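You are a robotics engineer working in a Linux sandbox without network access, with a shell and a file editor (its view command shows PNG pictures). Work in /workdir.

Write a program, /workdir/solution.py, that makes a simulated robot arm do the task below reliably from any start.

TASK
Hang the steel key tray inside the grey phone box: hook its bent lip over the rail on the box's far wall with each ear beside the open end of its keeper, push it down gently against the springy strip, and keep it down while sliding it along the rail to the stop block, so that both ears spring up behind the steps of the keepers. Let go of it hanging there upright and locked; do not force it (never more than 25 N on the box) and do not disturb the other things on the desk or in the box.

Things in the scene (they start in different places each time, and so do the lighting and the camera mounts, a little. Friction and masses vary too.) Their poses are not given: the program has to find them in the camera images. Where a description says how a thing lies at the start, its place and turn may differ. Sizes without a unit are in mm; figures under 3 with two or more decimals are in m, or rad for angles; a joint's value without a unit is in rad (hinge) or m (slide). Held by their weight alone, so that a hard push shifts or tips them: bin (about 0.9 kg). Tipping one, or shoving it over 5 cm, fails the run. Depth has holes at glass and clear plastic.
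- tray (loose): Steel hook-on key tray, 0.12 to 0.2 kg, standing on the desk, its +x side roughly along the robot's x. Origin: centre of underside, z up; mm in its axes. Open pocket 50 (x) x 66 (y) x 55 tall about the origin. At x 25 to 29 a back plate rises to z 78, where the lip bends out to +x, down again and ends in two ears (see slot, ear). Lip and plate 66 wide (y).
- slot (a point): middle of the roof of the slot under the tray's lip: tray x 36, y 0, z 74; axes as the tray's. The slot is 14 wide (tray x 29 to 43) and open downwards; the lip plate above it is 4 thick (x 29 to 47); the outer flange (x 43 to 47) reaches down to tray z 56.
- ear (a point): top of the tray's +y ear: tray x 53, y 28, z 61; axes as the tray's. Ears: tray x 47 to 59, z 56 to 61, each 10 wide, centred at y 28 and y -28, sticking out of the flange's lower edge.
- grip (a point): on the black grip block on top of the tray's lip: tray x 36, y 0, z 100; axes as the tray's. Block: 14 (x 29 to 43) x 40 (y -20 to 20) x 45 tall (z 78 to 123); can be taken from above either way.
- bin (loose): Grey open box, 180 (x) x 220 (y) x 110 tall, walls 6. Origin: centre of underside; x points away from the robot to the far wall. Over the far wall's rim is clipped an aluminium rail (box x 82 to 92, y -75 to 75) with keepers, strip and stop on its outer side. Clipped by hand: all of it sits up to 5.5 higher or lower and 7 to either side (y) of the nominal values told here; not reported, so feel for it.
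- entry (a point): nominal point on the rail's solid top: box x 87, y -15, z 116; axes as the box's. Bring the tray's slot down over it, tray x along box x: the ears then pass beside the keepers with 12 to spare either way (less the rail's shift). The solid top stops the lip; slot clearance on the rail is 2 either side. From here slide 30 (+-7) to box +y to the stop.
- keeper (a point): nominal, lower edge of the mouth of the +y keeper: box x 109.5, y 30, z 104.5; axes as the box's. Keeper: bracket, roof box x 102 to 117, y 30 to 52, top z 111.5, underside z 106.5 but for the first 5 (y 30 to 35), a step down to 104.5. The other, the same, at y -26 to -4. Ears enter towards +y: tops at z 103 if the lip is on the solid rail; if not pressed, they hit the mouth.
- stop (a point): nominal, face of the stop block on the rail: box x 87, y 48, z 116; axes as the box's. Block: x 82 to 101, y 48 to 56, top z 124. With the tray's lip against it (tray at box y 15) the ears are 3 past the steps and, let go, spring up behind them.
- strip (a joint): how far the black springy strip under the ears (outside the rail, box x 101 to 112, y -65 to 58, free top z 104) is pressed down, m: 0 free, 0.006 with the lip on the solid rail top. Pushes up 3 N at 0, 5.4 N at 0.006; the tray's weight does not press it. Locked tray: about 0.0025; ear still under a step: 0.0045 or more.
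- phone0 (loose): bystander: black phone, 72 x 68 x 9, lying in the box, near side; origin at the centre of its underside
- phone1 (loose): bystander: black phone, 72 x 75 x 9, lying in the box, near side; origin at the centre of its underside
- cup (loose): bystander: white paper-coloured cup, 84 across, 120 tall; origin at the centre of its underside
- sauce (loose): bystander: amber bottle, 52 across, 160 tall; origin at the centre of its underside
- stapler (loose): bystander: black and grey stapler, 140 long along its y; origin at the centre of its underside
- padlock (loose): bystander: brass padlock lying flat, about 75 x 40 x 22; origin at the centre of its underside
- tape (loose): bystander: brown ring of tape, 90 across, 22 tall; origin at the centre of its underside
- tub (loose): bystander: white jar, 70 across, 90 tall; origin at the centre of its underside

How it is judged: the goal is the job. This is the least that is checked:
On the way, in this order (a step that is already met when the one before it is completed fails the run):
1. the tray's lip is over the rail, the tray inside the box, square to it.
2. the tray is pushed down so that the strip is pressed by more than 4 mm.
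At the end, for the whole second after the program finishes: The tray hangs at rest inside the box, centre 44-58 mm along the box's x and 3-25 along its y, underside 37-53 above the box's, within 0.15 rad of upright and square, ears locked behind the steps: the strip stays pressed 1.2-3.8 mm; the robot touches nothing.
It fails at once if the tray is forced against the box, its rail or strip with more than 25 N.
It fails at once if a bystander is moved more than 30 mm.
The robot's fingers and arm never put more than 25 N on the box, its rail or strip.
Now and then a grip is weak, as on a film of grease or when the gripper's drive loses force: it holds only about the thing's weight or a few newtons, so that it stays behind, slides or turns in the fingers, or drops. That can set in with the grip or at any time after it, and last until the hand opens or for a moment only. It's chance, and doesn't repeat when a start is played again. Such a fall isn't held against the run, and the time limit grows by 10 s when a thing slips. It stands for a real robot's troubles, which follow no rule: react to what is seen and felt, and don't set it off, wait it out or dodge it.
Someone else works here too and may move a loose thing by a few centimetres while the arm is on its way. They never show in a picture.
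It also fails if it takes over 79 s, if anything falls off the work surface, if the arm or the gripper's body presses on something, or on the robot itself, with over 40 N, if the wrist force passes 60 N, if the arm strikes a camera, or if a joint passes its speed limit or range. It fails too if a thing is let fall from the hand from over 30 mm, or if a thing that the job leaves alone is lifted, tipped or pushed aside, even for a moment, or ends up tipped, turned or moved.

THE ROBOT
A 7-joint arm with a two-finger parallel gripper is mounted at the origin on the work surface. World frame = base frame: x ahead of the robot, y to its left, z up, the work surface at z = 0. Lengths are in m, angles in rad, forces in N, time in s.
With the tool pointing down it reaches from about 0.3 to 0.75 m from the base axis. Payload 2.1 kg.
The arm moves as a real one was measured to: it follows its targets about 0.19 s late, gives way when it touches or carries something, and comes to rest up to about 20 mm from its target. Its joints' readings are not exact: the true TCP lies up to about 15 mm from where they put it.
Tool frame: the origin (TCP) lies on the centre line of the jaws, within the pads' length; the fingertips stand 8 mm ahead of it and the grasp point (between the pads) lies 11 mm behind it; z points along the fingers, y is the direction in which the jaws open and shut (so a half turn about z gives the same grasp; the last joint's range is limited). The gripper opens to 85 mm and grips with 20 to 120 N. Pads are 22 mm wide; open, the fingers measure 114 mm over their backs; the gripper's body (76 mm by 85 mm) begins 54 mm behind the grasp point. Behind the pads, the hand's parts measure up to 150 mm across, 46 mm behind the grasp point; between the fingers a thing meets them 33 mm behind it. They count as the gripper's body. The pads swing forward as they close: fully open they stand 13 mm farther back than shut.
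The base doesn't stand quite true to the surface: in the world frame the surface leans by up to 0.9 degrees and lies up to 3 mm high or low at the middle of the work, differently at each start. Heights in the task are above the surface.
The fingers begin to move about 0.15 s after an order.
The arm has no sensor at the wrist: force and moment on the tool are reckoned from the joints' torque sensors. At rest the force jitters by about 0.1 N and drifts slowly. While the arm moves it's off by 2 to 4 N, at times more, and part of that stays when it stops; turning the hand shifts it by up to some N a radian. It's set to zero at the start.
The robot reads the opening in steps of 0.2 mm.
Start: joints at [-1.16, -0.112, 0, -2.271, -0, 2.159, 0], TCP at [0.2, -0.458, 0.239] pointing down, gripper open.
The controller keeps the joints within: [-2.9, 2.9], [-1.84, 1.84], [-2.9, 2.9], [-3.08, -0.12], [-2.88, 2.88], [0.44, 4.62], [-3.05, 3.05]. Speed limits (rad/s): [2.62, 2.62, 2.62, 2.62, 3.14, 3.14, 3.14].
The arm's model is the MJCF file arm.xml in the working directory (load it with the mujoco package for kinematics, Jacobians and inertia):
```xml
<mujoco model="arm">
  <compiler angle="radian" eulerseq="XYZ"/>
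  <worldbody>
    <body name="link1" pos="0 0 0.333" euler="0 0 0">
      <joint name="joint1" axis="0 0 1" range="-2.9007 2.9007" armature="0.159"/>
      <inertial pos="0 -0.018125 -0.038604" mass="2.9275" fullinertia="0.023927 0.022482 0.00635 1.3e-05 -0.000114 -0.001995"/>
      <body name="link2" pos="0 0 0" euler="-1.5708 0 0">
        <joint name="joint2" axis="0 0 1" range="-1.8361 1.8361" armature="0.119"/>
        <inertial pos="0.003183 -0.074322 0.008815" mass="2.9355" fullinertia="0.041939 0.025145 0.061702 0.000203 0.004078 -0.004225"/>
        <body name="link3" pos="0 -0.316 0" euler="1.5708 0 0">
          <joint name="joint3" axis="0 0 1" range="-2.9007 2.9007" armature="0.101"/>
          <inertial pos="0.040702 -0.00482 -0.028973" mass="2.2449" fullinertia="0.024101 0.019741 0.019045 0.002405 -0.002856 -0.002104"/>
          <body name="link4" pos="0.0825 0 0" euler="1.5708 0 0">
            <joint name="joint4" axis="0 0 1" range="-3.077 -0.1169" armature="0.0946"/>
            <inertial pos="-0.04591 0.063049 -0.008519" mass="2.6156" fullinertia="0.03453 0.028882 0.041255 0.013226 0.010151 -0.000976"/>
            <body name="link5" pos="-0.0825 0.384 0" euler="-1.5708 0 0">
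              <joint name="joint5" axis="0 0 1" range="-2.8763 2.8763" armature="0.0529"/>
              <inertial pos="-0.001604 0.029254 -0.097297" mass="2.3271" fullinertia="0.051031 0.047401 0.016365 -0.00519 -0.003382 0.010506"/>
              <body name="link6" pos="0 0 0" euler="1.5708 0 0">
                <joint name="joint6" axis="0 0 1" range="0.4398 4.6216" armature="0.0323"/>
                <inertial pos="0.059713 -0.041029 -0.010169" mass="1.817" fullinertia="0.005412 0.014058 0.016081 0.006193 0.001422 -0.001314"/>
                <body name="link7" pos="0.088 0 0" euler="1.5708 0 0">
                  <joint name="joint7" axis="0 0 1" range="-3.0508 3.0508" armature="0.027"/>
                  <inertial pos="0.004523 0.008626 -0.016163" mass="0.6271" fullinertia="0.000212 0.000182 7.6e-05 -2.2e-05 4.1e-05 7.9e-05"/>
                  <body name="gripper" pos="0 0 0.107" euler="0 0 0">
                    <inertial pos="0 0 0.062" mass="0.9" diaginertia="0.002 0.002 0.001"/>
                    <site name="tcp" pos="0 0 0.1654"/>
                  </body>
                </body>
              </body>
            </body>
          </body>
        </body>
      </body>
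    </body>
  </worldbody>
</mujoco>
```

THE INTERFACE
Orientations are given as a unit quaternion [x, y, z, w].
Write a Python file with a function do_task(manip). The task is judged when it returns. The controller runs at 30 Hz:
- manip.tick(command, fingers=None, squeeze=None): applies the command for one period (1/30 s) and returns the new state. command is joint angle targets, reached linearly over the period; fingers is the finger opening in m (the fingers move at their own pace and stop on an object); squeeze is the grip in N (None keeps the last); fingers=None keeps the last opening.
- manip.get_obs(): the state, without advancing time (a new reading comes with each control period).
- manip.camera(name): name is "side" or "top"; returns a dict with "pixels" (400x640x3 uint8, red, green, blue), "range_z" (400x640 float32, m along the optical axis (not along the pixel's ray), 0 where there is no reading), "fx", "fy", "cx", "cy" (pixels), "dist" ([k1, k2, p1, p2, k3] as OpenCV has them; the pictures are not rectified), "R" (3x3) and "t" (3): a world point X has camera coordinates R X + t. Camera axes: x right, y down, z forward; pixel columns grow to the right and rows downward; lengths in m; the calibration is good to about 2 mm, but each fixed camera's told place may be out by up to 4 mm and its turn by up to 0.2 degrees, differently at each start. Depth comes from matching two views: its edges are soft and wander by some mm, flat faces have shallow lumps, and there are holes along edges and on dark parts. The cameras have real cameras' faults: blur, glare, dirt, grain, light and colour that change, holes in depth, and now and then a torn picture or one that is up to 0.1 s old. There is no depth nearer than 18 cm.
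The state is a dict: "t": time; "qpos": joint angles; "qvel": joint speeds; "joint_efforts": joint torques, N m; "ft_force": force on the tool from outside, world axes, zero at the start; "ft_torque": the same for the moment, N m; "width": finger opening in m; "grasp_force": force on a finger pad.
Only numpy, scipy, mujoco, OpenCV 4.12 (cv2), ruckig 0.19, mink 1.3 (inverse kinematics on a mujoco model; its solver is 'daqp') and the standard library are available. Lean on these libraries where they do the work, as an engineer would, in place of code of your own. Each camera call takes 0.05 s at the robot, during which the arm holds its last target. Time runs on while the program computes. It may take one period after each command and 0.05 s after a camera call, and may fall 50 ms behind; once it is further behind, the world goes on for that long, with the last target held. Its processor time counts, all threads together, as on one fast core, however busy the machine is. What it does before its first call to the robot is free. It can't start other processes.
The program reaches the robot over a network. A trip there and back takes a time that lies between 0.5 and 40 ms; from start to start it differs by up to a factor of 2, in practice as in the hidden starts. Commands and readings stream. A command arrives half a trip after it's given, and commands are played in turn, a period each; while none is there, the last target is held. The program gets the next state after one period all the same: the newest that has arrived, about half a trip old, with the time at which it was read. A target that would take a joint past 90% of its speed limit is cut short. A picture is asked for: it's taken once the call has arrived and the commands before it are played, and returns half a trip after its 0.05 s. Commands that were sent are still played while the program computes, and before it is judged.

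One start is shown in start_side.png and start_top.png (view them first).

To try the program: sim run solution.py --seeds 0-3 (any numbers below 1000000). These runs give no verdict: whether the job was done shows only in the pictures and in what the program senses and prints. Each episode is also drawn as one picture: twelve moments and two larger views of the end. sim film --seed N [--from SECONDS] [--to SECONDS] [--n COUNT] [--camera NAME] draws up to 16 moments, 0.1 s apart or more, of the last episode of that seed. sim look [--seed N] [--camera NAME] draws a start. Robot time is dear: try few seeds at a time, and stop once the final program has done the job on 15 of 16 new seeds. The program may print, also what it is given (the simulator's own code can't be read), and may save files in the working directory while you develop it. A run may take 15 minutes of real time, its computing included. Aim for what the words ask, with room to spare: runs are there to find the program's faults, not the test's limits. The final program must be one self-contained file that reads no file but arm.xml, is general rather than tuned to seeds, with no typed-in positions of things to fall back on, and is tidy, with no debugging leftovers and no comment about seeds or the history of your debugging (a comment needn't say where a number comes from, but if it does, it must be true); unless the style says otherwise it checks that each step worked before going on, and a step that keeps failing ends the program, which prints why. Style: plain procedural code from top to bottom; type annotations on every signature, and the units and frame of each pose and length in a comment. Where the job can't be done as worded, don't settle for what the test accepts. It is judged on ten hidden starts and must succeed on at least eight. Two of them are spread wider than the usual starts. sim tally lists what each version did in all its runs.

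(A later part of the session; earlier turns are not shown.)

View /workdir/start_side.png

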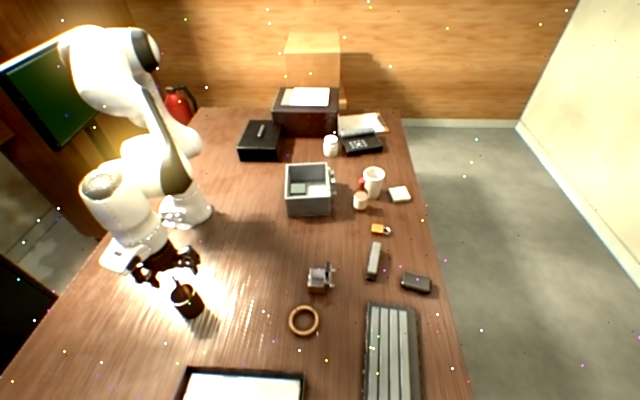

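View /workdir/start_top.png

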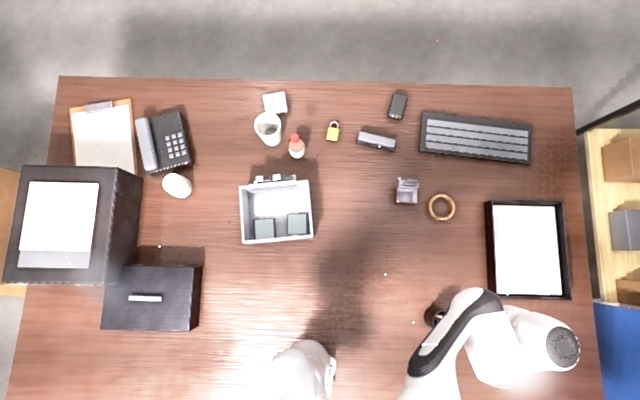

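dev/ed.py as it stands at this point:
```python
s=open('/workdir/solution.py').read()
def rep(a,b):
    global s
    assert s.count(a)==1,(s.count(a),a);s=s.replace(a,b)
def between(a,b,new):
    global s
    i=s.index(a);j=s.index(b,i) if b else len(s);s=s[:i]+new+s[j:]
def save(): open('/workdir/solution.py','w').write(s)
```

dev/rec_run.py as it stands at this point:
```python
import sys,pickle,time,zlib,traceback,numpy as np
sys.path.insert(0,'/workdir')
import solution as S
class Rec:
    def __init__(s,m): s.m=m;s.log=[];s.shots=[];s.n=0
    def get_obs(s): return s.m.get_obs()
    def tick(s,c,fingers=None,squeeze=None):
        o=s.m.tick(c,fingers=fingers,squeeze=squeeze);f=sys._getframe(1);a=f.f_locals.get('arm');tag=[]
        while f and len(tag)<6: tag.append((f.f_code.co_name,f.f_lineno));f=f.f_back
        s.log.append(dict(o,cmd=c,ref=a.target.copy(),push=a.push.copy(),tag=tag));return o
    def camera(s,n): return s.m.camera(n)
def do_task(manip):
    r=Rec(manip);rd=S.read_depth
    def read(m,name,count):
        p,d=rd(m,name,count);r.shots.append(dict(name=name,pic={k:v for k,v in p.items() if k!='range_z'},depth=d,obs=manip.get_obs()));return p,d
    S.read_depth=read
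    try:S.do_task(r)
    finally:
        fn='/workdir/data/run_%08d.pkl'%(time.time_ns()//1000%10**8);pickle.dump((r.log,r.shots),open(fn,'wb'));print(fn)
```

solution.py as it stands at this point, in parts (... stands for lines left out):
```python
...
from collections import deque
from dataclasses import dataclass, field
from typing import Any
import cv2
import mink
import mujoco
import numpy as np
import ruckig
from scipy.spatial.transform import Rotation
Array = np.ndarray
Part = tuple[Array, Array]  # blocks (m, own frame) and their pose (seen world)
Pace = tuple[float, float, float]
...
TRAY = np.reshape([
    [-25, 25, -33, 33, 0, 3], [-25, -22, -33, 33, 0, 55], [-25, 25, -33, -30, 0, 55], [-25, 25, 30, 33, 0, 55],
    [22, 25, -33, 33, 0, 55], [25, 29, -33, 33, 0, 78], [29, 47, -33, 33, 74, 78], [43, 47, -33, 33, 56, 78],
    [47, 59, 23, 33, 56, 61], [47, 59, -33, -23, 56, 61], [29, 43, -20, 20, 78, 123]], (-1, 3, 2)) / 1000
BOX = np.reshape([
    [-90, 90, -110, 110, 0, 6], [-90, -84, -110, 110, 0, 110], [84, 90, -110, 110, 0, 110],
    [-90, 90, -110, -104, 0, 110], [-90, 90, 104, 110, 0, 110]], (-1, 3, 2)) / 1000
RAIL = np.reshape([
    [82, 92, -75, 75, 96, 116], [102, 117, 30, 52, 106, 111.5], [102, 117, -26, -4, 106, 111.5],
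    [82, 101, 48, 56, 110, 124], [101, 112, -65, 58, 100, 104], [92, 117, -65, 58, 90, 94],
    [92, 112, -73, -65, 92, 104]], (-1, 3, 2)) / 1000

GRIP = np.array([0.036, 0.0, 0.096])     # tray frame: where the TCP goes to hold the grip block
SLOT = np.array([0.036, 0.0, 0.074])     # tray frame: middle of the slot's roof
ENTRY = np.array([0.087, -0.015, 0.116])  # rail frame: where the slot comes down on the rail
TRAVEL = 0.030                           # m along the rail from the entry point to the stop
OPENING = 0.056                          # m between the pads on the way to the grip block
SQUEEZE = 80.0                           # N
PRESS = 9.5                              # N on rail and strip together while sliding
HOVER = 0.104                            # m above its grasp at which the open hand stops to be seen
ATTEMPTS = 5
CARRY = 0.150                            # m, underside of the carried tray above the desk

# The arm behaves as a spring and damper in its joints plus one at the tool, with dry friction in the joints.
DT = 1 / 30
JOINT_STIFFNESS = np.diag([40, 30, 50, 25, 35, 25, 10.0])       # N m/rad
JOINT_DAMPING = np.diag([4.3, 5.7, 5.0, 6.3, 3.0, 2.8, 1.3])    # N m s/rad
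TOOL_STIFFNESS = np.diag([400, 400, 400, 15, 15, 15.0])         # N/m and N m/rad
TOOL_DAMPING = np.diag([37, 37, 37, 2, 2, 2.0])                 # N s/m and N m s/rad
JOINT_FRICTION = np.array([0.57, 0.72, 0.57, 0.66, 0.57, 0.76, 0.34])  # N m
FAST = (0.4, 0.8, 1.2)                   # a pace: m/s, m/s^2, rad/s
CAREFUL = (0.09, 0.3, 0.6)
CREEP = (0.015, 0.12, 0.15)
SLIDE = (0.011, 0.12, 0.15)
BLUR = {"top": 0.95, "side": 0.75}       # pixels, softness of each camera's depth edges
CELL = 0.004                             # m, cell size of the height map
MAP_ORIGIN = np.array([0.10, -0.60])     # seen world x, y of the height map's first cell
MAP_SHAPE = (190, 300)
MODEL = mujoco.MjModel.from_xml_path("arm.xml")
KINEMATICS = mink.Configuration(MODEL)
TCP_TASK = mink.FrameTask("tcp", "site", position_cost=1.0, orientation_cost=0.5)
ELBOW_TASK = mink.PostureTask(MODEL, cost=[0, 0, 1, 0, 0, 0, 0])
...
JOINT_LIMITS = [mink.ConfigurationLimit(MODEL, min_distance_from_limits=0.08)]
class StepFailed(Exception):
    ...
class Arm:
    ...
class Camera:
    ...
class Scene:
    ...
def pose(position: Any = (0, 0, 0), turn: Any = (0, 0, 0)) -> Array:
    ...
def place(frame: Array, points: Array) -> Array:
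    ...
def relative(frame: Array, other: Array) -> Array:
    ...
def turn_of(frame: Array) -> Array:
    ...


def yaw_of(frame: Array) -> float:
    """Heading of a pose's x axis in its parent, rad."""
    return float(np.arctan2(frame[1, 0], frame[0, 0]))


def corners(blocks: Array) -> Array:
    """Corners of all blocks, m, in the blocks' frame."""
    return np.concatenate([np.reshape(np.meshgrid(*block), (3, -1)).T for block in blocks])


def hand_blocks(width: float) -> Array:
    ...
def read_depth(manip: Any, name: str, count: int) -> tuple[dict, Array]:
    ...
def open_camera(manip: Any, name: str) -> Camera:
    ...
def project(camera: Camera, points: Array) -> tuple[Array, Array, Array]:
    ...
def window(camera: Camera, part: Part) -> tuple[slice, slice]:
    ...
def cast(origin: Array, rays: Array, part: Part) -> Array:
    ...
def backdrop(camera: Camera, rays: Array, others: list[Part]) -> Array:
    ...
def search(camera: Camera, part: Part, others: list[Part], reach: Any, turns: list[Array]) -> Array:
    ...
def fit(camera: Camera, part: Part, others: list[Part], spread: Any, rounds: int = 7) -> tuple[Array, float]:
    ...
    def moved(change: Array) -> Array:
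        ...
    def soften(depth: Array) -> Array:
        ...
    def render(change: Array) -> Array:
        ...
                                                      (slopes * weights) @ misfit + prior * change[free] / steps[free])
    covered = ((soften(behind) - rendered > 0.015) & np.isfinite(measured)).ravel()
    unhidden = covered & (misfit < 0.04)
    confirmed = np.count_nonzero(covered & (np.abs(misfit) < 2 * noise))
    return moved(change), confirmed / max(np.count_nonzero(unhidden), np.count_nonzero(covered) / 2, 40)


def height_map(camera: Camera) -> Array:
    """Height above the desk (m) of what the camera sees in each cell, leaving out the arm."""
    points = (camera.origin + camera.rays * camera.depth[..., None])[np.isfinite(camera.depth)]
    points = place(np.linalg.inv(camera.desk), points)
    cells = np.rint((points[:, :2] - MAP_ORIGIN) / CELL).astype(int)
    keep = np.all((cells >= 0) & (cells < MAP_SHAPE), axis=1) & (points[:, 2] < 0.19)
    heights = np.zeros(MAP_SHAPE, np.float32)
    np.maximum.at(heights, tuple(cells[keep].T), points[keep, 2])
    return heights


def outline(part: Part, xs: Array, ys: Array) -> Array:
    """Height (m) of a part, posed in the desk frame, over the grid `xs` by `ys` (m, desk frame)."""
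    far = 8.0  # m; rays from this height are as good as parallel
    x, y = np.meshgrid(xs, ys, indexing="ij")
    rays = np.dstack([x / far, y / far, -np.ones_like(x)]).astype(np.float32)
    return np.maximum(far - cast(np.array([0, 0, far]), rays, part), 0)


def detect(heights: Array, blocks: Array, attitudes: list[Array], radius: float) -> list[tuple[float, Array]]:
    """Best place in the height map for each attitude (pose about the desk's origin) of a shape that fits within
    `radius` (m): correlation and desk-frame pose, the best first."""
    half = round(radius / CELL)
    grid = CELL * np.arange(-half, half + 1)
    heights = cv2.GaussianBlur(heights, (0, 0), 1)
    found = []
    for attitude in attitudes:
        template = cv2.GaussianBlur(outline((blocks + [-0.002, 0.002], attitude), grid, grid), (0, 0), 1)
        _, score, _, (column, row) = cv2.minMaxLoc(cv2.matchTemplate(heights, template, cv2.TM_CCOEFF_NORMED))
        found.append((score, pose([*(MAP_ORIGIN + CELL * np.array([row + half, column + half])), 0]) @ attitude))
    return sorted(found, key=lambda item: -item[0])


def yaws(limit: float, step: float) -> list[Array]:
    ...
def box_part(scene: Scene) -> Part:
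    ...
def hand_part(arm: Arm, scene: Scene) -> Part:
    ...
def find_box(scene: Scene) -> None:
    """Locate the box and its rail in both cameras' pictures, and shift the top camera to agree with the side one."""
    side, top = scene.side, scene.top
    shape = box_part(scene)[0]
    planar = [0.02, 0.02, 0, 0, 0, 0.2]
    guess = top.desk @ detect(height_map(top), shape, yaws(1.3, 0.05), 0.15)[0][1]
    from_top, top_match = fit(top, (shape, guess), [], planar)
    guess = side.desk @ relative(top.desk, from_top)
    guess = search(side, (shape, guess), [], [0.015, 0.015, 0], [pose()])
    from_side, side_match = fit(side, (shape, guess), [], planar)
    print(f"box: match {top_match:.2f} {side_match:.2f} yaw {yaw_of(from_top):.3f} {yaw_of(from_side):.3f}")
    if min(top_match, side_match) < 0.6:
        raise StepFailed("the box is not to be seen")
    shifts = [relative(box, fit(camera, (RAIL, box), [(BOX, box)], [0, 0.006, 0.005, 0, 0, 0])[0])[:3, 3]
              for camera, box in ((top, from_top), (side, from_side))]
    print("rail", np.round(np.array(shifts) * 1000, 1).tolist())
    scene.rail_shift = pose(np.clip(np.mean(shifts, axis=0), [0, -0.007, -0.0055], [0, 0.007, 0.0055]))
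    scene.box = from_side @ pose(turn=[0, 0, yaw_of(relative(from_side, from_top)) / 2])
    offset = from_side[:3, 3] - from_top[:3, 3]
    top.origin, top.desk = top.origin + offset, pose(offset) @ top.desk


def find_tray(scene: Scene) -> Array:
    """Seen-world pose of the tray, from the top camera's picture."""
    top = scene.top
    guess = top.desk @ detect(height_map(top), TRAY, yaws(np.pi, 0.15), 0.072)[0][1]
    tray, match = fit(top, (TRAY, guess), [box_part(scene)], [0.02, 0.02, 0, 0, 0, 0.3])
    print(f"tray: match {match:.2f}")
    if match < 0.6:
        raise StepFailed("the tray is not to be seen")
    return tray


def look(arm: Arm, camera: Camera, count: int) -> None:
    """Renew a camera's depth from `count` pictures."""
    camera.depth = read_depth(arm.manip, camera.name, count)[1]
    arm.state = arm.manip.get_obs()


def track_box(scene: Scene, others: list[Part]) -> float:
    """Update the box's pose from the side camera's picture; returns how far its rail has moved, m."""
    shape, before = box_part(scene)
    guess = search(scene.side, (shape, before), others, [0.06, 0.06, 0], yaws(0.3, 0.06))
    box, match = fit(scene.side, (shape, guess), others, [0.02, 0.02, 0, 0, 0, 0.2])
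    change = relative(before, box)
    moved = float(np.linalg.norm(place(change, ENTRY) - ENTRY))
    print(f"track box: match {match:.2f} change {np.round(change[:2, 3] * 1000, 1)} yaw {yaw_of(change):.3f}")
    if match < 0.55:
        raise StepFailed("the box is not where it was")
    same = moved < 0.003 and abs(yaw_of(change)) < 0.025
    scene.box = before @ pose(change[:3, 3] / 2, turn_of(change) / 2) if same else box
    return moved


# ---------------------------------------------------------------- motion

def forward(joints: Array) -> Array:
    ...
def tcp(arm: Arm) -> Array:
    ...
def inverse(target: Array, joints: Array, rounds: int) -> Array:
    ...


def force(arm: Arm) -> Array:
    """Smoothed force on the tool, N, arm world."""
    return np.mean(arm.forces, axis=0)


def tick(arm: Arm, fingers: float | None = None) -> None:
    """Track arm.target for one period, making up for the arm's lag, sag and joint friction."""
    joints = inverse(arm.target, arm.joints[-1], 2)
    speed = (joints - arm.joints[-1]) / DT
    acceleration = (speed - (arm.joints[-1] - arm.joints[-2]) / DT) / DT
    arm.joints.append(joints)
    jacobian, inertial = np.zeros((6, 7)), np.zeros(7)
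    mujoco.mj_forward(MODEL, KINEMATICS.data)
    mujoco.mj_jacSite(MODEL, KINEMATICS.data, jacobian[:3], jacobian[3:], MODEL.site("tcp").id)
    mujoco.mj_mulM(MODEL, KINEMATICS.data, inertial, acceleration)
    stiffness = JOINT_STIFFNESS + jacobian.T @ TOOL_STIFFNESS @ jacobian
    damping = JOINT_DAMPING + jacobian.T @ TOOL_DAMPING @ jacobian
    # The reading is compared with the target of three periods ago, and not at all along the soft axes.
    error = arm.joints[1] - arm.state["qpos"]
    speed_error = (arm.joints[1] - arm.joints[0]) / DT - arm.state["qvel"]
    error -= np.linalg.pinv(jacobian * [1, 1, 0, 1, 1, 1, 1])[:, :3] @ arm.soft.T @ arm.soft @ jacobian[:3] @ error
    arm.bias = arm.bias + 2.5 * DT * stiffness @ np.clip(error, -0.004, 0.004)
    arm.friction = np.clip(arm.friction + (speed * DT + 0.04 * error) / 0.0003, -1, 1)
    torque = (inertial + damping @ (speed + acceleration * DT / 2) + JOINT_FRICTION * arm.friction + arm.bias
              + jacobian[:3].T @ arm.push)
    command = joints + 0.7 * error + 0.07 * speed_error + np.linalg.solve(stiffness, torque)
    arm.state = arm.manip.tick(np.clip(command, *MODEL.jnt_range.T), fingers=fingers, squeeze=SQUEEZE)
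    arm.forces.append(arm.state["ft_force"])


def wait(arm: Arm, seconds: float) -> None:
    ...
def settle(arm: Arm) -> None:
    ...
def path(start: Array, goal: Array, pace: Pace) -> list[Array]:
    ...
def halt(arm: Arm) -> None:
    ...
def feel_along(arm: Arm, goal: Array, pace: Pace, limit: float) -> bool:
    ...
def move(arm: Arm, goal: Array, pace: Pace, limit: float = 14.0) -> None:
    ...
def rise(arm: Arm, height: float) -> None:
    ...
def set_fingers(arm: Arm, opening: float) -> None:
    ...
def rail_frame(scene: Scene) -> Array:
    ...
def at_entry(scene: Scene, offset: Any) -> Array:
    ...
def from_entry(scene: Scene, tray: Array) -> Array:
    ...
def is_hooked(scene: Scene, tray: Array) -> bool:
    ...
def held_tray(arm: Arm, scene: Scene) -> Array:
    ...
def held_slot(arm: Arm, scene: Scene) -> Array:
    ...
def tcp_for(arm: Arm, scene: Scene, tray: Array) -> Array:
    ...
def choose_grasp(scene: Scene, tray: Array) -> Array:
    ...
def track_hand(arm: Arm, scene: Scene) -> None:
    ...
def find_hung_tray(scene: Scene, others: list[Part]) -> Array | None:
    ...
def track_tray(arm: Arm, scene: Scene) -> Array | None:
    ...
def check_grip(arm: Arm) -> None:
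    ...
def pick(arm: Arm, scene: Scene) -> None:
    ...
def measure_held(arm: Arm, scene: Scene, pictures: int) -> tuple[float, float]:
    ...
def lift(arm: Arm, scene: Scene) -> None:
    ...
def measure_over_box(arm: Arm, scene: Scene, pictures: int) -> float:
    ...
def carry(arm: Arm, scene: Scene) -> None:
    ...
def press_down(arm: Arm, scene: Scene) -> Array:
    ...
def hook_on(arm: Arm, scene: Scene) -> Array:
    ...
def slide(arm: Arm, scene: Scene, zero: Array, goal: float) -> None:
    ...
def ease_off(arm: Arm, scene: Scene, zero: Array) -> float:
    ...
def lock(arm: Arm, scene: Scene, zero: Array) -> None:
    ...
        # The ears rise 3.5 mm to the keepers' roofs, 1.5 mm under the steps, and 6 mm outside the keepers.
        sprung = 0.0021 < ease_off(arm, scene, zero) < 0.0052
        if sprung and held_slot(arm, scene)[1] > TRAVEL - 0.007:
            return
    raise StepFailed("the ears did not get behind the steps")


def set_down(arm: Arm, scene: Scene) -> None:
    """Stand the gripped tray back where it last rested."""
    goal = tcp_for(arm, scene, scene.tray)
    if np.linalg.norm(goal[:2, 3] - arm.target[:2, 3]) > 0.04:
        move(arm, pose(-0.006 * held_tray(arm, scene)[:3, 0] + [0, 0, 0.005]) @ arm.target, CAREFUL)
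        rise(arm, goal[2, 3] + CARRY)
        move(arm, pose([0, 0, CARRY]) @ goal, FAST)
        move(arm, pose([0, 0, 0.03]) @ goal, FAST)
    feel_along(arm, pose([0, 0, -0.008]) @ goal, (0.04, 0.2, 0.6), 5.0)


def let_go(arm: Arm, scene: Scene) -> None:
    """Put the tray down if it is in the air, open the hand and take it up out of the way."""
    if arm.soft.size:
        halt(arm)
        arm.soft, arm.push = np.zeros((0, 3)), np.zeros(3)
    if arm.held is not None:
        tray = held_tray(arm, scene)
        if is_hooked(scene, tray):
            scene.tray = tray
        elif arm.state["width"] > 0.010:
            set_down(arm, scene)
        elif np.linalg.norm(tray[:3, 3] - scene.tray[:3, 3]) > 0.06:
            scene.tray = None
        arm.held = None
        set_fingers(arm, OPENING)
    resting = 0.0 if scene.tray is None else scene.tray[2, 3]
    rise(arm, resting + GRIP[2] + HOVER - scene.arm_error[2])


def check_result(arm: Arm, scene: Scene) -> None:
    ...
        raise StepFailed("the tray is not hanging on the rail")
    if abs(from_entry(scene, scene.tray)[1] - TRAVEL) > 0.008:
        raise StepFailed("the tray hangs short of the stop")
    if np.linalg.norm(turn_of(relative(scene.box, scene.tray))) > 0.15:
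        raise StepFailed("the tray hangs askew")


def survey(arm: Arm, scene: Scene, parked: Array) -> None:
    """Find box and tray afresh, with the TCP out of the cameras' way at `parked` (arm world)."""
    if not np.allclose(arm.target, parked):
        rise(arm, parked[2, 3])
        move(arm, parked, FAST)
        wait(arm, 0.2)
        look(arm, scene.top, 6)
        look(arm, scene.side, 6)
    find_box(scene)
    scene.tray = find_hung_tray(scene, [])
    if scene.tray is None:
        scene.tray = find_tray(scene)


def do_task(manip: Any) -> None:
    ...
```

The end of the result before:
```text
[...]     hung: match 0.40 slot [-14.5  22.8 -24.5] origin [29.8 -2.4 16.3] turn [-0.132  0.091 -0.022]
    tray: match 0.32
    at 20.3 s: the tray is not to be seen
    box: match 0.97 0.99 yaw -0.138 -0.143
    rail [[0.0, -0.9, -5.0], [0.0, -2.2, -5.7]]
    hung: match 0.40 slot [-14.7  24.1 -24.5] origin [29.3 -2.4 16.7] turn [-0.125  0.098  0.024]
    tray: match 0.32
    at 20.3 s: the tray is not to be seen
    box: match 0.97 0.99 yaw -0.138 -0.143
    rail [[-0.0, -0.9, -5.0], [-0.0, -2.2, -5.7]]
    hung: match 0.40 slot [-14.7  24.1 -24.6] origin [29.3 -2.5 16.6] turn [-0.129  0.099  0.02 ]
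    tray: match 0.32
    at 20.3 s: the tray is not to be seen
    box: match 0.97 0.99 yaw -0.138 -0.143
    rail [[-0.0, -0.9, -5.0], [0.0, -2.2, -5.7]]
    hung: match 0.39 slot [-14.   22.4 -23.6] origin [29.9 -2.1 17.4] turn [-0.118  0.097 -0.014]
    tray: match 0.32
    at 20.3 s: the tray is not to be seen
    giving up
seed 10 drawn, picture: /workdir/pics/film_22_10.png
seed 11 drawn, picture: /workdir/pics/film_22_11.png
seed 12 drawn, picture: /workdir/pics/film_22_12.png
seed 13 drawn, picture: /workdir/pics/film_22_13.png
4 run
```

```bash
cd /workdir; cat > dev/v4.py <<'E'
import sys,pickle;sys.path[:0]=['.','dev']
from solution import *
import solution as S
rows=[]
for sd in sys.argv[1:]:
    _,sh=pickle.load(open(f'data/log{sd}.pkl','rb'));s=[x for x in sh if x['name']=='top'][-1]
    S.read_depth=lambda m,n,c:(s['pic'],s['depth']);cam=open_camera(0,'top');H=height_map(cam)[::-1,::-1][20:170,30:270]
    rows.append(np.hstack([cv2.resize(s['pic']['pixels'][130:310,170:470,::-1],(900,450)),cv2.resize(cv2.applyColorMap(np.clip(H/.15*255,0,255).astype(np.uint8),cv2.COLORMAP_TURBO),None,fx=3,fy=3,interpolation=0)]))
cv2.imwrite('pics/g.png',np.vstack(rows))
E
python dev/v4.py 10 11 12 13
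```

View /workdir/pics/g.png

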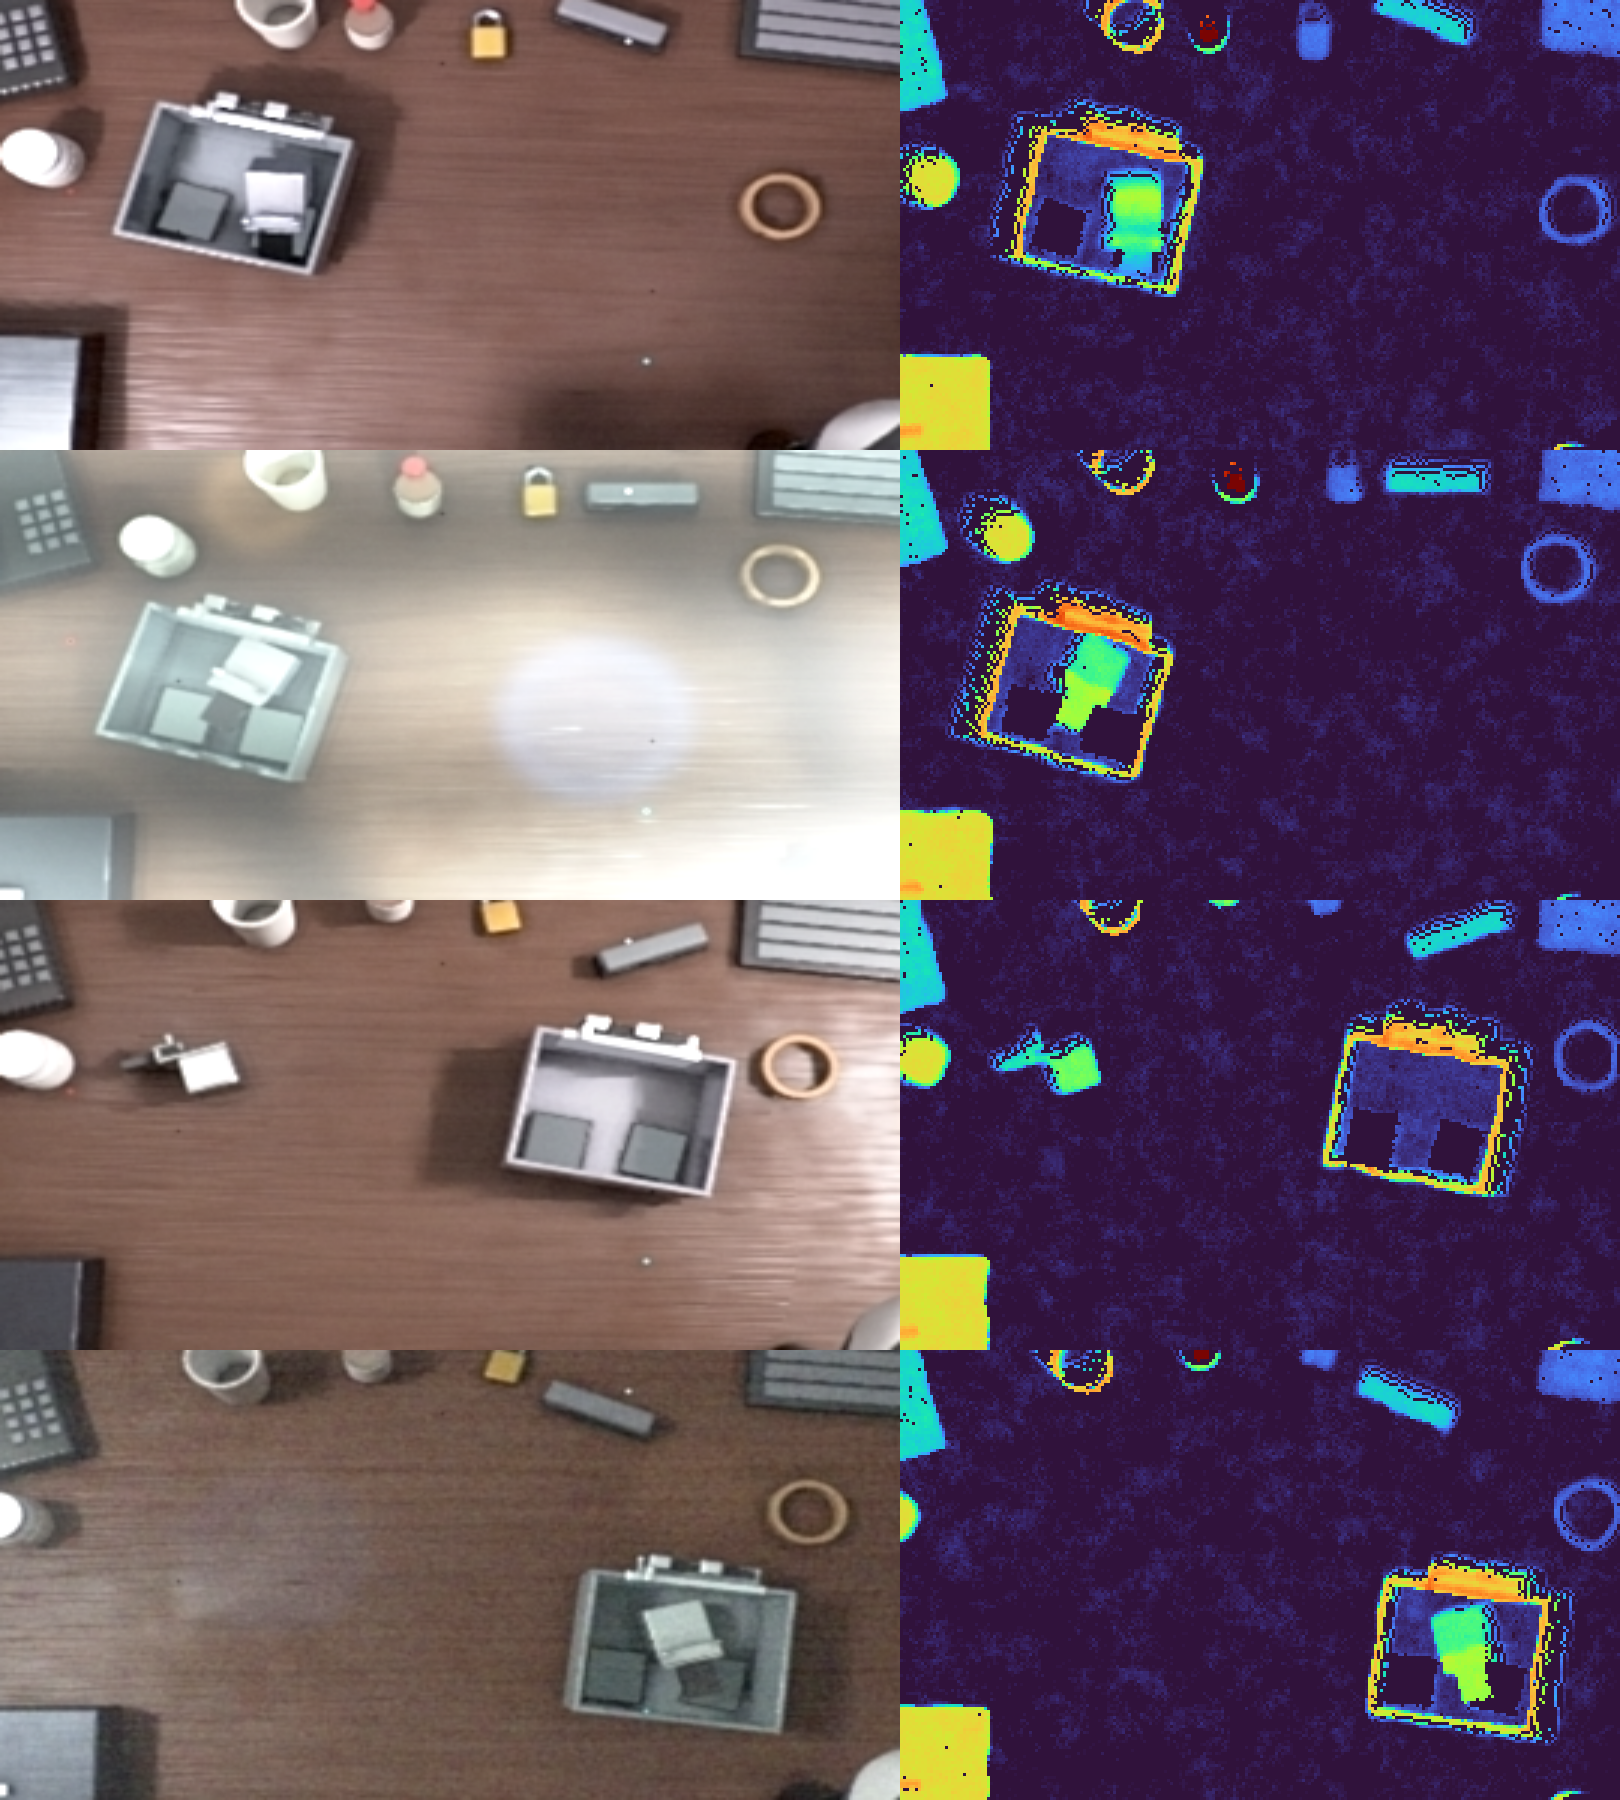

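```bash
cd /workdir; cp solution.py dev/v2_solution.py; python - <<'E'
import sys;sys.path.insert(0,'dev')
from ed import *
import ed
rep('''    [92, 112, -73, -65, 92, 104]], (-1, 3, 2)) / 1000
''','''    [92, 112, -73, -65, 92, 104]], (-1, 3, 2)) / 1000
WRIST = np.reshape([[-45, 45, -45, 45, -310, -165], [0, 78, 0, 78, -220, -165]], (-1, 3, 2)) / 1000  # tool frame
# Rotation vectors that lay the upright tray on either side, on its front, back on its ears, and on rim and block.
FALLEN = [(np.pi / 2, 0, 0), (-np.pi / 2, 0, 0), (0, -np.pi / 2, 0), (0, 1.08, 0), (0, -2.24, 0)]
''')
rep("SLOT = np.array","BLOCK = np.array([0.036, 0.0, 0.103])    # tray frame: where the TCP goes to hold the block of a fallen tray\nSLOT = np.array")
rep("ATTEMPTS = 5\n","")
rep("\n# The arm behaves","ATTEMPTS = 6\nLAST_START = 64.0                        # s, after which another attempt could not be finished\n\n# The arm behaves")
rep("def corners(",'''def blend(start: Array, goal: Array, share: float) -> Array:
    """The pose that lies a `share` (0 to 1) of the way between two poses of the same frame."""
    return pose(share * (goal[:3, 3] - start[:3, 3])) @ start @ pose(turn=share * turn_of(relative(start, goal)))


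def tilt_of(frame: Array) -> float:
    """Angle between a pose's z axis and its parent's, rad."""
    return float(np.arccos(np.clip(frame[2, 2], -1, 1)))


def corners(''')
between("def height_map(","def outline(",'''def height_map(camera: Camera, known: list[Part]) -> Array:
    """Height (m) of what the camera sees over each cell of the desk, leaving out the `known` parts."""
    explained = cv2.erode(backdrop(camera, camera.rays, known), np.ones((5, 5))) - 0.008
    points = (camera.origin + camera.rays * camera.depth[..., None])[camera.depth < explained]
    points = place(np.linalg.inv(camera.desk), points)
    cells = np.rint((points[:, :2] - MAP_ORIGIN) / CELL).astype(int)
    keep = np.all((cells >= 0) & (cells < MAP_SHAPE), axis=1) & (points[:, 2] < 0.3)
    heights = np.zeros(MAP_SHAPE, np.float32)
    np.maximum.at(heights, tuple(cells[keep].T), points[keep, 2])
    return heights


''')
between("def detect(","def yaws(",'''def detect(heights: Array, blocks: Array, attitudes: list[Array], radius: float) -> tuple[float, Array]:
    """Best match in a height map for a shape that fits within `radius` (m), in any of its `attitudes` (poses about
    the desk's origin): the correlation and the desk-frame pose."""
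    half = round(radius / CELL)
    grid = CELL * np.arange(-half, half + 1)
    heights = cv2.GaussianBlur(heights, (0, 0), 1)
    heights[::2, ::2] += 0.002  # keeps the correlation defined over the bare desk
    found = []
    for attitude in attitudes:
        template = cv2.GaussianBlur(outline((blocks + [-0.002, 0.002], attitude), grid, grid), (0, 0), 1)
        _, score, _, (column, row) = cv2.minMaxLoc(cv2.matchTemplate(heights, template, cv2.TM_CCOEFF_NORMED))
        found.append((score, pose([*(MAP_ORIGIN + CELL * np.array([row + half, column + half])), 0]) @ attitude))
    return max(found, key=lambda item: item[0])


''')
rep("detect(height_map(top), shape, yaws(1.3, 0.05), 0.15)[0][1]","detect(height_map(top, []), shape, yaws(1.3, 0.05), 0.15)[1]")
between("def find_tray(","def look(",'''def find_tray(scene: Scene) -> Array:
    """Seen-world pose of the tray, standing or fallen, on the desk or in the box."""
    top, others = scene.top, [box_part(scene)]
    heights = height_map(top, others)
    correlation, guess = detect(heights, TRAY, yaws(np.pi, 0.15), 0.072)
    tray, match = fit(top, (TRAY, top.desk @ guess), others, [0.02, 0.02, 0, 0, 0, 0.3])
    print(f"tray: corr {correlation:.2f} match {match:.2f}")
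    if correlation > 0.8 and match > 0.85 and not in_box(scene, tray):
        return tray
    found = []
    for turn in [(0, 0, 0)] + FALLEN:
        points = place(pose(turn=turn), corners(TRAY))
        resting = pose([*(-(points.min(axis=0) + points.max(axis=0))[:2] / 2), -points[:, 2].min()], turn)
        correlation, guess = detect(heights, TRAY, [yaw @ resting for yaw in yaws(np.pi, 0.17)], 0.088)
        guess = search(top, (TRAY, top.desk @ guess), others, [0.005, 0.005, 0.02], [pose()])
        tray, match = fit(top, (TRAY, guess), others, [0.02, 0.02, 0.02, 0.3, 0.3, 0.3], 11)
        print(f"   {np.round(turn, 1)} corr {correlation:.2f} match {match:.2f}", np.round(tray[:3, 3], 3), np.round(tray[2, :3], 2))
        found.append((correlation + match, match, tray))
    _, match, tray = max(found, key=lambda item: item[0])
    if match < 0.75:
        raise StepFailed("the tray is not to be seen")
    return tray


def in_box(scene: Scene, tray: Array) -> bool:
    """Whether the middle of a tray posed in the seen world lies over the box's floor."""
    return bool(np.all(np.abs(place(relative(scene.box, tray), SLOT / 2)[:2]) < BOX[0, :2, 1]))


''')
rep('''def tick(arm: Arm, fingers: float | None = None) -> None:
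    """Track arm.target for one period, making up for the arm's lag, sag and joint friction."""
    joints = inverse(arm.target, arm.joints[-1], 2)
''','''def solve(target: Array) -> Array | None:
    """Joint angles for a TCP pose (arm world) that keep clear of the wrist's singularity and limits, if any."""
    heading = np.arctan2(target[1, 3], target[0, 3])
    spin = np.angle(np.exp(1j * (heading - np.arctan2(target[0, 1] + target[1, 0], target[0, 0] - target[1, 1]))))
    joints = np.array([heading, 0.1, 0, -2.1, 0, 2.2, np.clip(spin, -2.8, 2.8)])
    start = forward(joints)
    for share in np.linspace(0.2, 1, 5):
        joints = inverse(blend(start, target, share), joints, 3)
    reached = np.allclose(forward(joints), target, atol=0.001)
    return joints if reached and 1.0 < joints[5] < 2.8 and joints[3] > -2.8 and abs(joints[6]) < 2.8 else None


def drive(arm: Arm, joints: Array, fingers: float | None = None) -> None:
    """Track joint angles for one period, making up for the arm's lag, sag and joint friction."""
    KINEMATICS.update(joints)
''')
rep("def wait(",'''def tick(arm: Arm, fingers: float | None = None) -> None:
    """Track arm.target for one period; `fingers` orders a new opening (m)."""
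    drive(arm, inverse(arm.target, arm.joints[-1], 2), fingers)


def wait(''')
between("def path(","def halt(",'''def profile(length: float, speed: float, acceleration: float) -> list[float]:
    """Share (0 to 1) of a jerk-limited move of some length (m or rad) that is done after each period."""
    length = max(length, 1e-5)
    request, trajectory = ruckig.InputParameter(1), ruckig.Trajectory(1)
    request.current_position, request.target_position = [0.0], [length]
    request.max_velocity, request.max_acceleration, request.max_jerk = [speed], [acceleration], [4 * acceleration]
    ruckig.Ruckig(1).calculate(request, trajectory)
    times = np.minimum(np.arange(DT, trajectory.duration + DT, DT), trajectory.duration)
    return [trajectory.at_time(time)[0][0] / length for time in times]


def path(start: Array, goal: Array, pace: Pace) -> list[Array]:
    """Poses, one per period, on a straight move between two poses of the same frame."""
    speed, acceleration, turn_speed = pace
    change = relative(start, goal)
    length = max(np.linalg.norm(change[:3, 3]), np.linalg.norm(turn_of(change)) * speed / turn_speed)
    return [blend(start, goal, share) for share in profile(length, speed, acceleration)]


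''')
rep("def rise(",'''def swing(arm: Arm, goal: Array) -> None:
    """Move straight in joint space to the angles `goal`."""
    start = arm.joints[-1]
    for share in profile(np.max(np.abs(goal - start) / [0.9, 0.9, 0.9, 0.9, 1.3, 1.3, 1.5]), 1.0, 2.0):
        drive(arm, start + share * (goal - start))
    arm.target = forward(goal)


def rise(''')
rep("def set_down(",'''def obstacle_map(scene: Scene, tray: Array) -> Array:
    """Height (m) to stay above over each cell of the desk, for all but the tray at `tray` (seen world)."""
    shape, box = box_part(scene)
    grid = [start + CELL * np.arange(count) for start, count in zip(MAP_ORIGIN, MAP_SHAPE)]
    walls = outline((shape, relative(scene.top.desk, box)), *grid)
    heights = np.maximum(height_map(scene.top, [(shape, box), (TRAY, tray)]), walls)
    return cv2.dilate(heights, np.ones((5, 5))) + 0.012


def is_clear(scene: Scene, obstacles: Array, joints: Array, points: Array) -> bool:
    """Whether `points` (m, tool frame) and the forearm's end stay above the obstacles at given joint angles."""
    hand = place(forward(joints), points)
    ring = np.linspace(0, 2 * np.pi, 16)
    forearm = KINEMATICS.data.body("link6").xpos + np.concatenate(
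        [np.column_stack([radius * np.cos(ring), radius * np.sin(ring), np.full(16, -0.085)]) for radius in (0.04, 0.09)])
    points = place(np.linalg.inv(scene.top.desk), np.concatenate([hand, forearm]) + scene.arm_error)
    cells = np.clip(np.rint((points[:, :2] - MAP_ORIGIN) / CELL).astype(int), 0, np.subtract(MAP_SHAPE, 1))
    return bool(np.all(points[:, 2] > obstacles[tuple(cells.T)]))


def fill(blocks: Array) -> Array:
    """Points throughout the blocks, at most 12 mm apart: m, in the blocks' frame."""
    grids = [np.meshgrid(*(np.linspace(low, high, int((high - low) / 0.012) + 2) for low, high in block))
             for block in blocks]
    return np.concatenate([np.reshape(grid, (3, -1)).T for grid in grids])


def plan_standing(arm: Arm, scene: Scene, tray: Array) -> tuple[Array, float, Array, list[Array]]:
    """Plan to take a fallen tray at `tray` (seen world) by its block and stand it on a free part of the desk.

    Returns the grasp (TCP pose in the tray frame), the opening for it (m), the tray's new pose (seen world), and
    joint angles: above the fallen tray, above the standing tray, and with the hand upright over it.
    """
    obstacles = obstacle_map(scene, tray)
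    room = cv2.distanceTransform((obstacles < 0.03).astype(np.uint8), cv2.DIST_L2, 5)
    cells = np.argwhere(room > 0)
    spots = MAP_ORIGIN + CELL * cells  # m, desk frame
    handy = (np.abs(spots[:, 0] - 0.47) < 0.05) & (np.abs(spots[:, 1]) < 0.3)
    spot = spots[handy][room[tuple(cells[handy].T)].argmax()]
    stands = [scene.top.desk @ pose([*spot, 0], [0, 0, yaw_of(scene.box)]) @ yaw for yaw in yaws(1.5, 0.5)]
    to_arm, raised = pose(-scene.arm_error), pose([0, 0, CARRY + 0.02])
    grasps = [(pose(BLOCK, [0, 0, yaw]) @ pose(turn=[0, lean, 0]) @ pose([0, 0, -0.004], [np.pi, 0, 0]), opening, lean)
              for yaw, opening in ((0, 0.066), (np.pi, 0.066), (np.pi / 2, 0.044), (-np.pi / 2, 0.044))
              for lean in np.radians(np.arange(-90, 91, 10))]
    grasps = [item for item in grasps if abs((tray @ item[0])[2, 1]) < 0.35 and (tray @ item[0])[2, 2] < -0.5]
    grasps.sort(key=lambda item: item[2] ** 2 + 1.5 * (np.pi - tilt_of(tray @ item[0])) ** 2)
    for grasp, opening, _ in grasps:
        hand = fill(np.concatenate([hand_blocks(opening), WRIST]))
        loaded = np.concatenate([hand, place(np.linalg.inv(grasp), corners(TRAY))])
        taking, over_fallen = solve(to_arm @ tray @ grasp), solve(raised @ to_arm @ tray @ grasp)
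        if taking is None or over_fallen is None or not is_clear(scene, obstacles, taking, hand):
            continue
        plans = []
        for stand in stands:
            putting, over_stand = solve(to_arm @ stand @ grasp), solve(raised @ to_arm @ stand @ grasp)
            upright = solve(raised @ to_arm @ stand @ choose_grasp(scene, stand))
            if any(joints is None for joints in (putting, over_stand, upright)):
                continue
            if is_clear(scene, obstacles, putting, hand) and all(
                    is_clear(scene, obstacles, joints, loaded) for joints in np.linspace(over_fallen, over_stand, 12)):
                plans.append((stand, [over_fallen, over_stand, upright]))
        if plans:
            return grasp, opening, *min(plans, key=lambda plan: np.abs(np.diff(plan[1], axis=0)).max(axis=1).sum())
    raise StepFailed("the tray has fallen so that the hand cannot stand it up")


def stand_up(arm: Arm, scene: Scene, tray: Array) -> None:
    """Take a fallen tray at `tray` (seen world) and stand it on the desk."""
    plan_standing(arm, scene, tray)  # no sense in going there unless it can be done
    move(arm, pose([*place(tray, BLOCK)[:2], 0.24], [0, 0, -np.pi / 2]) @ pose(turn=[np.pi, 0, 0]), FAST)
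    settle(arm)
    look(arm, scene.side, 4)
    track_hand(arm, scene)
    grasp, opening, stand, (over_fallen, over_stand, upright) = plan_standing(arm, scene, tray)
    print(arm.state["t"], "plan", opening, np.round([over_fallen, over_stand, upright], 2), stand[:3, 3], yaw_of(stand))
    tick(arm, opening)
    swing(arm, over_fallen)
    taking = pose(-scene.arm_error) @ tray @ grasp
    move(arm, pose([0, 0, 0.06]) @ taking, FAST)
    move(arm, taking, CAREFUL, 7.0)
    settle(arm)
    set_fingers(arm, 0.0)
    print("width", arm.state["width"])
    if abs(arm.state["width"] - (opening - 0.028)) > 0.008:
        raise StepFailed("the fingers missed the block of the fallen tray")
    arm.held = np.linalg.inv(grasp)
    move(arm, pose([0, 0, 0.03]) @ taking, CAREFUL)
    move(arm, forward(over_fallen), FAST)
    swing(arm, over_stand)
    if arm.state["width"] < 0.010:
        raise StepFailed("the tray has slipped out of the fingers")
    move(arm, pose([0, 0, 0.035]) @ tcp_for(arm, scene, stand), FAST)
    if not feel_along(arm, pose([0, 0, -0.06]) @ arm.target, TOUCH, 5.0):
        raise StepFailed("the tray found no desk under it")
    arm.held = None
    set_fingers(arm, opening)
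    move(arm, forward(over_stand), FAST)
    swing(arm, upright)
    scene.tray = stand


def set_down(''')
rep("SLIDE = (","TOUCH = (0.035, 0.2, 0.6)\nSLIDE = (")
rep("(0.04, 0.2, 0.6), 5.0)","TOUCH, 5.0)")
rep('''    """Stand the gripped tray back where it last rested."""
''','''    """Put the gripped tray back where it last rested, or else on whatever is under it."""
    if scene.tray is None:
        feel_along(arm, pose([0, 0, -arm.target[2, 3]]) @ arm.target, TOUCH, 5.0)
        return
''')
rep("        elif np.linalg.norm(tray[:3, 3] - scene.tray[:3, 3]) > 0.06:","        elif scene.tray is not None and np.linalg.norm(tray[:3, 3] - scene.tray[:3, 3]) > 0.06:")
rep('''        arm.held = None
        set_fingers(arm, OPENING)
    resting''','''        arm.held = None
    if arm.state["width"] < OPENING - 0.002:
        set_fingers(arm, OPENING)
    resting''')
between("def survey(",None,'''def survey(arm: Arm, scene: Scene) -> None:
    """Find box and tray in both cameras' pictures, and stand the tray up if it has fallen."""
    find_box(scene)
    scene.tray = find_hung_tray(scene, [])
    if scene.tray is not None:
        return
    tray = find_tray(scene)
    standing = relative(scene.box, tray)
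    if tilt_of(standing) < 0.1 and abs(yaw_of(standing)) < 1.7 and not in_box(scene, tray):
        scene.tray = scene.box @ pose([*standing[:2, 3], 0], [0, 0, yaw_of(standing)])
    else:
        stand_up(arm, scene, tray)


def look_afresh(arm: Arm, scene: Scene, parked: Array) -> None:
    """Take the arm out of the cameras' way, to the joint angles `parked`, and renew both pictures."""
    if np.abs(arm.joints[-1] - parked).max() > 0.05:
        rise(arm, 0.24)
        swing(arm, parked)
    wait(arm, 0.2)
    look(arm, scene.top, 6)
    look(arm, scene.side, 6)


def hang(arm: Arm, scene: Scene) -> None:
    """Do what is left of the job from where the tray rests: on the desk, or already on the rail."""
    pick(arm, scene)
    if is_hooked(scene, scene.tray):
        measure_over_box(arm, scene, 5)
        zero = press_down(arm, scene)
    else:
        lift(arm, scene)
        carry(arm, scene)
        zero = hook_on(arm, scene)
    lock(arm, scene, zero)
    let_go(arm, scene)
    check_result(arm, scene)


def do_task(manip: Any) -> None:
    """Hang the tray in the box and lock it, or print why that could not be done."""
    state = manip.get_obs()
    parked = state["qpos"].copy()
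    arm = Arm(manip, state, forward(parked), deque(maxlen=5))
    halt(arm)
    tick(arm, OPENING)
    scene = Scene(open_camera(manip, "side"), open_camera(manip, "top"))
    for attempt in range(ATTEMPTS):
        try:
            if scene.tray is None:
                if attempt:
                    look_afresh(arm, scene, parked)
                survey(arm, scene)
            hang(arm, scene)
            print(f"{arm.state['t']:.1f} s: the tray hangs locked on the rail")
            return
        except StepFailed as failure:
            print(f"{arm.state['t']:.1f} s: {failure}")
        try:
            let_go(arm, scene)
        except StepFailed as failure:
            print(f"giving up: {failure} while letting go")
            return
        if arm.state["t"] > LAST_START:
            print("giving up: there is no time for another attempt")
            return
    print(f"giving up: {ATTEMPTS} attempts have failed")
''')
save()
E
sed -i "s/ref=a.target.copy()/ref=S.forward(a.joints[-1])/" dev/rec_run.py
cat > dev/t4.py <<'E'
import sys,pickle,time;sys.path[:0]=['.','dev']
from solution import *
import solution as S
np.set_printoptions(precision=2,suppress=True)
for sd in sys.argv[1:]:
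    _,sh=pickle.load(open(f'data/log{sd}.pkl','rb'));tops=[i for i,x in enumerate(sh) if x['name']=='top']
    S.read_depth=lambda m,n,c:(lambda s:(s['pic'],s['depth']))(sh[n=='top']);sc=Scene(open_camera(0,'side'),open_camera(0,'top'));print('==',sd);find_box(sc);find_tray(sc)
    if len(tops)<2:continue
    sc.top.depth=sh[tops[1]]['depth'];sc.side.depth=sh[tops[1]+1]['depth'];t=time.time()
    try:
        find_box(sc);T=find_tray(sc);print(time.time()-t);t=time.time();g,o,st,js=plan_standing(0,sc,T);print('tilt',np.pi-tilt_of(T@g),np.pi-tilt_of(g),o,st[:3,3],yaw_of(st));print(np.array(js))
    except StepFailed as e:print(e)
    print(time.time()-t)
E
OMP_NUM_THREADS=1 python dev/t4.py 10 11 12 13 0 1 2 3 4 5
```

```text
== 10
box: match 0.95 0.98 yaw -0.211 -0.213
rail [[0.0, -4.6, -2.4], [0.0, -3.2, -2.9]]
tray: corr 0.95 match 0.92
box: match 0.97 0.99 yaw -0.211 -0.214
rail [[0.0, -4.0, -2.6], [0.0, -3.9, -3.0]]
tray: corr 0.83 match 0.10
   [0 0 0] corr 0.83 match 0.36 [ 0.73 -0.03 -0.06] [-0.02 -0.03  1.  ]
   [1.6 0.  0. ] corr 0.85 match 0.57 [0.56 0.44 0.07] [-0.15  0.96 -0.25]
   [-1.6  0.   0. ] corr 0.86 match 0.57 [0.56 0.42 0.07] [-0.1  -0.96 -0.24]
   [ 0.  -1.6  0. ] corr 0.91 match 0.48 [0.55 0.17 0.02] [ 1.    0.01 -0.05]
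   [0.  1.1 0. ] corr 0.90 match 0.55 [0.53 0.17 0.04] [-0.83 -0.11  0.54]
   [ 0.  -2.2  0. ] corr 0.98 match 0.99 [0.53 0.17 0.06] [ 0.85  0.   -0.53]
0.6837608814239502
the tray has fallen so that the hand cannot stand it up
0.0539858341217041
== 11
box: match 0.95 0.97 yaw -0.280 -0.278
rail [[0.0, -3.7, 3.6], [-0.0, -3.4, 4.1]]
tray: corr 0.96 match 0.99
box: match 0.95 0.97 yaw -0.281 -0.282
rail [[0.0, -3.9, 3.3], [-0.0, -3.9, 3.7]]
tray: corr 0.81 match 0.06
   [0 0 0] corr 0.78 match 0.52 [ 0.63  0.34 -0.03] [0.11 0.17 0.98]
   [1.6 0.  0. ] corr 0.85 match 0.59 [0.64 0.35 0.06] [-0.1   0.98 -0.19]
   [-1.6  0.   0. ] corr 0.85 match 0.57 [0.69 0.35 0.06] [ 0.06 -0.99 -0.15]
   [ 0.  -1.6  0. ] corr 0.98 match 0.98 [0.52 0.2  0.03] [ 1.   -0.03 -0.01]
   [0.  1.1 0. ] corr 0.84 match 0.92 [0.52 0.2  0.03] [-0.99  0.01  0.1 ]
   [ 0.  -2.2  0. ] corr 0.91 match 0.47 [0.5  0.2  0.07] [ 0.86  0.09 -0.51]
0.7311720848083496
tilt 0.1849283738116645 1.3962634015954634 0.066 [ 0.42 -0.14  0.  ] -1.7816785821215766
[[ 0.59 -0.15  0.   -2.36 -0.23  2.27  1.19]
 [-0.92  0.35 -0.   -1.99  0.92  1.23  0.61]
 [-0.4  -0.29  0.   -2.38 -0.    2.1  -0.19]]
0.10590028762817383
== 12
box: match 0.88 0.94 yaw -0.190 -0.193
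rail [[-0.0, 7.2, -5.2], [-0.0, 4.5, -6.2]]
tray: corr 0.93 match 0.96
box: match 0.94 0.98 yaw -0.190 -0.193
rail [[-0.0, 6.5, -5.3], [-0.0, 4.5, -6.1]]
tray: corr 0.79 match 0.06
   [0 0 0] corr 0.78 match 0.41 [ 0.75 -0.06 -0.05] [-0.1  -0.13  0.99]
   [1.6 0.  0. ] corr 0.87 match 0.75 [0.52 0.23 0.04] [-0.07  1.    0.04]
   [-1.6  0.   0. ] corr 0.97 match 0.99 [0.55 0.22 0.04] [ 0.   -1.   -0.04]
   [ 0.  -1.6  0. ] corr 0.78 match 0.43 [0.58 0.31 0.01] [ 0.99 -0.05  0.17]
   [0.  1.1 0. ] corr 0.83 match 0.47 [0.55 0.22 0.04] [-0.93 -0.17  0.33]
   [ 0.  -2.2  0. ] corr 0.84 match 0.40 [0.55 0.22 0.06] [ 0.79  0.12 -0.6 ]
0.7259516716003418
tilt 0.5594704428550781 1.0471975511965974 0.044 [0.47 0.17 0.  ] 0.8084900406714276
[[ 0.72  0.52 -0.   -1.54 -0.52  1.79  2.17]
 [ 0.02  0.48 -0.   -1.57  0.69  1.26  0.72]
 [ 0.37 -0.06  0.   -2.13 -0.01  2.08  1.14]]
0.0748758316040039
== 13
box: match 0.97 0.96 yaw -0.137 -0.142
rail [[-0.0, -1.2, -4.7], [-0.0, -2.6, -5.4]]
tray: corr 0.94 match 0.97
box: match 0.97 0.99 yaw -0.138 -0.143
rail [[-0.0, -0.9, -5.0], [0.0, -2.1, -5.7]]
tray: corr 0.78 match 0.09
   [0 0 0] corr 0.77 match 0.63 [ 0.52  0.49 -0.03] [0.13 0.12 0.98]
   [1.6 0.  0. ] corr 0.84 match 0.58 [0.58 0.48 0.06] [-0.18  0.97 -0.15]
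   [-1.6  0.   0. ] corr 0.85 match 0.51 [0.57 0.51 0.07] [ 0.   -0.98 -0.2 ]
   [ 0.  -1.6  0. ] corr 0.97 match 0.96 [ 0.43 -0.26  0.03] [ 1.   -0.01  0.  ]
   [0.  1.1 0. ] corr 0.85 match 0.92 [ 0.42 -0.26  0.04] [-0.99 -0.02  0.11]
   [ 0.  -2.2  0. ] corr 0.90 match 0.63 [ 0.42 -0.26  0.04] [ 0.99  0.04 -0.14]
0.7289416790008545
the tray has fallen so that the hand cannot stand it up
0.09025812149047852
== 0
box: match 0.93 0.97 yaw -0.292 -0.301
rail [[-0.0, 5.7, 2.4], [-0.0, 6.5, 4.4]]
tray: corr 0.96 match 0.99
== 1
box: match 0.97 0.96 yaw 0.272 0.264
rail [[-0.0, 1.3, -1.3], [-0.0, 0.7, -3.7]]
tray: corr 0.94 match 0.97
== 2
box: match 0.97 0.98 yaw -0.259 -0.241
rail [[-0.0, 0.8, 1.6], [0.0, 0.5, 4.6]]
tray: corr 0.95 match 0.97
== 3
box: match 0.93 0.98 yaw 0.052 0.049
rail [[0.0, 4.9, 0.5], [-0.0, -0.9, 0.8]]
tray: corr 0.95 match 0.98
== 4
box: match 0.95 0.99 yaw -0.255 -0.252
rail [[-0.0, 3.6, -2.5], [-0.0, -0.5, -1.4]]
tray: corr 0.96 match 0.94
== 5
box: match 0.89 0.96 yaw -0.134 -0.127
rail [[-0.0, -0.9, -5.7], [0.0, -0.9, -4.3]]
tray: corr 0.95 match 0.99
```

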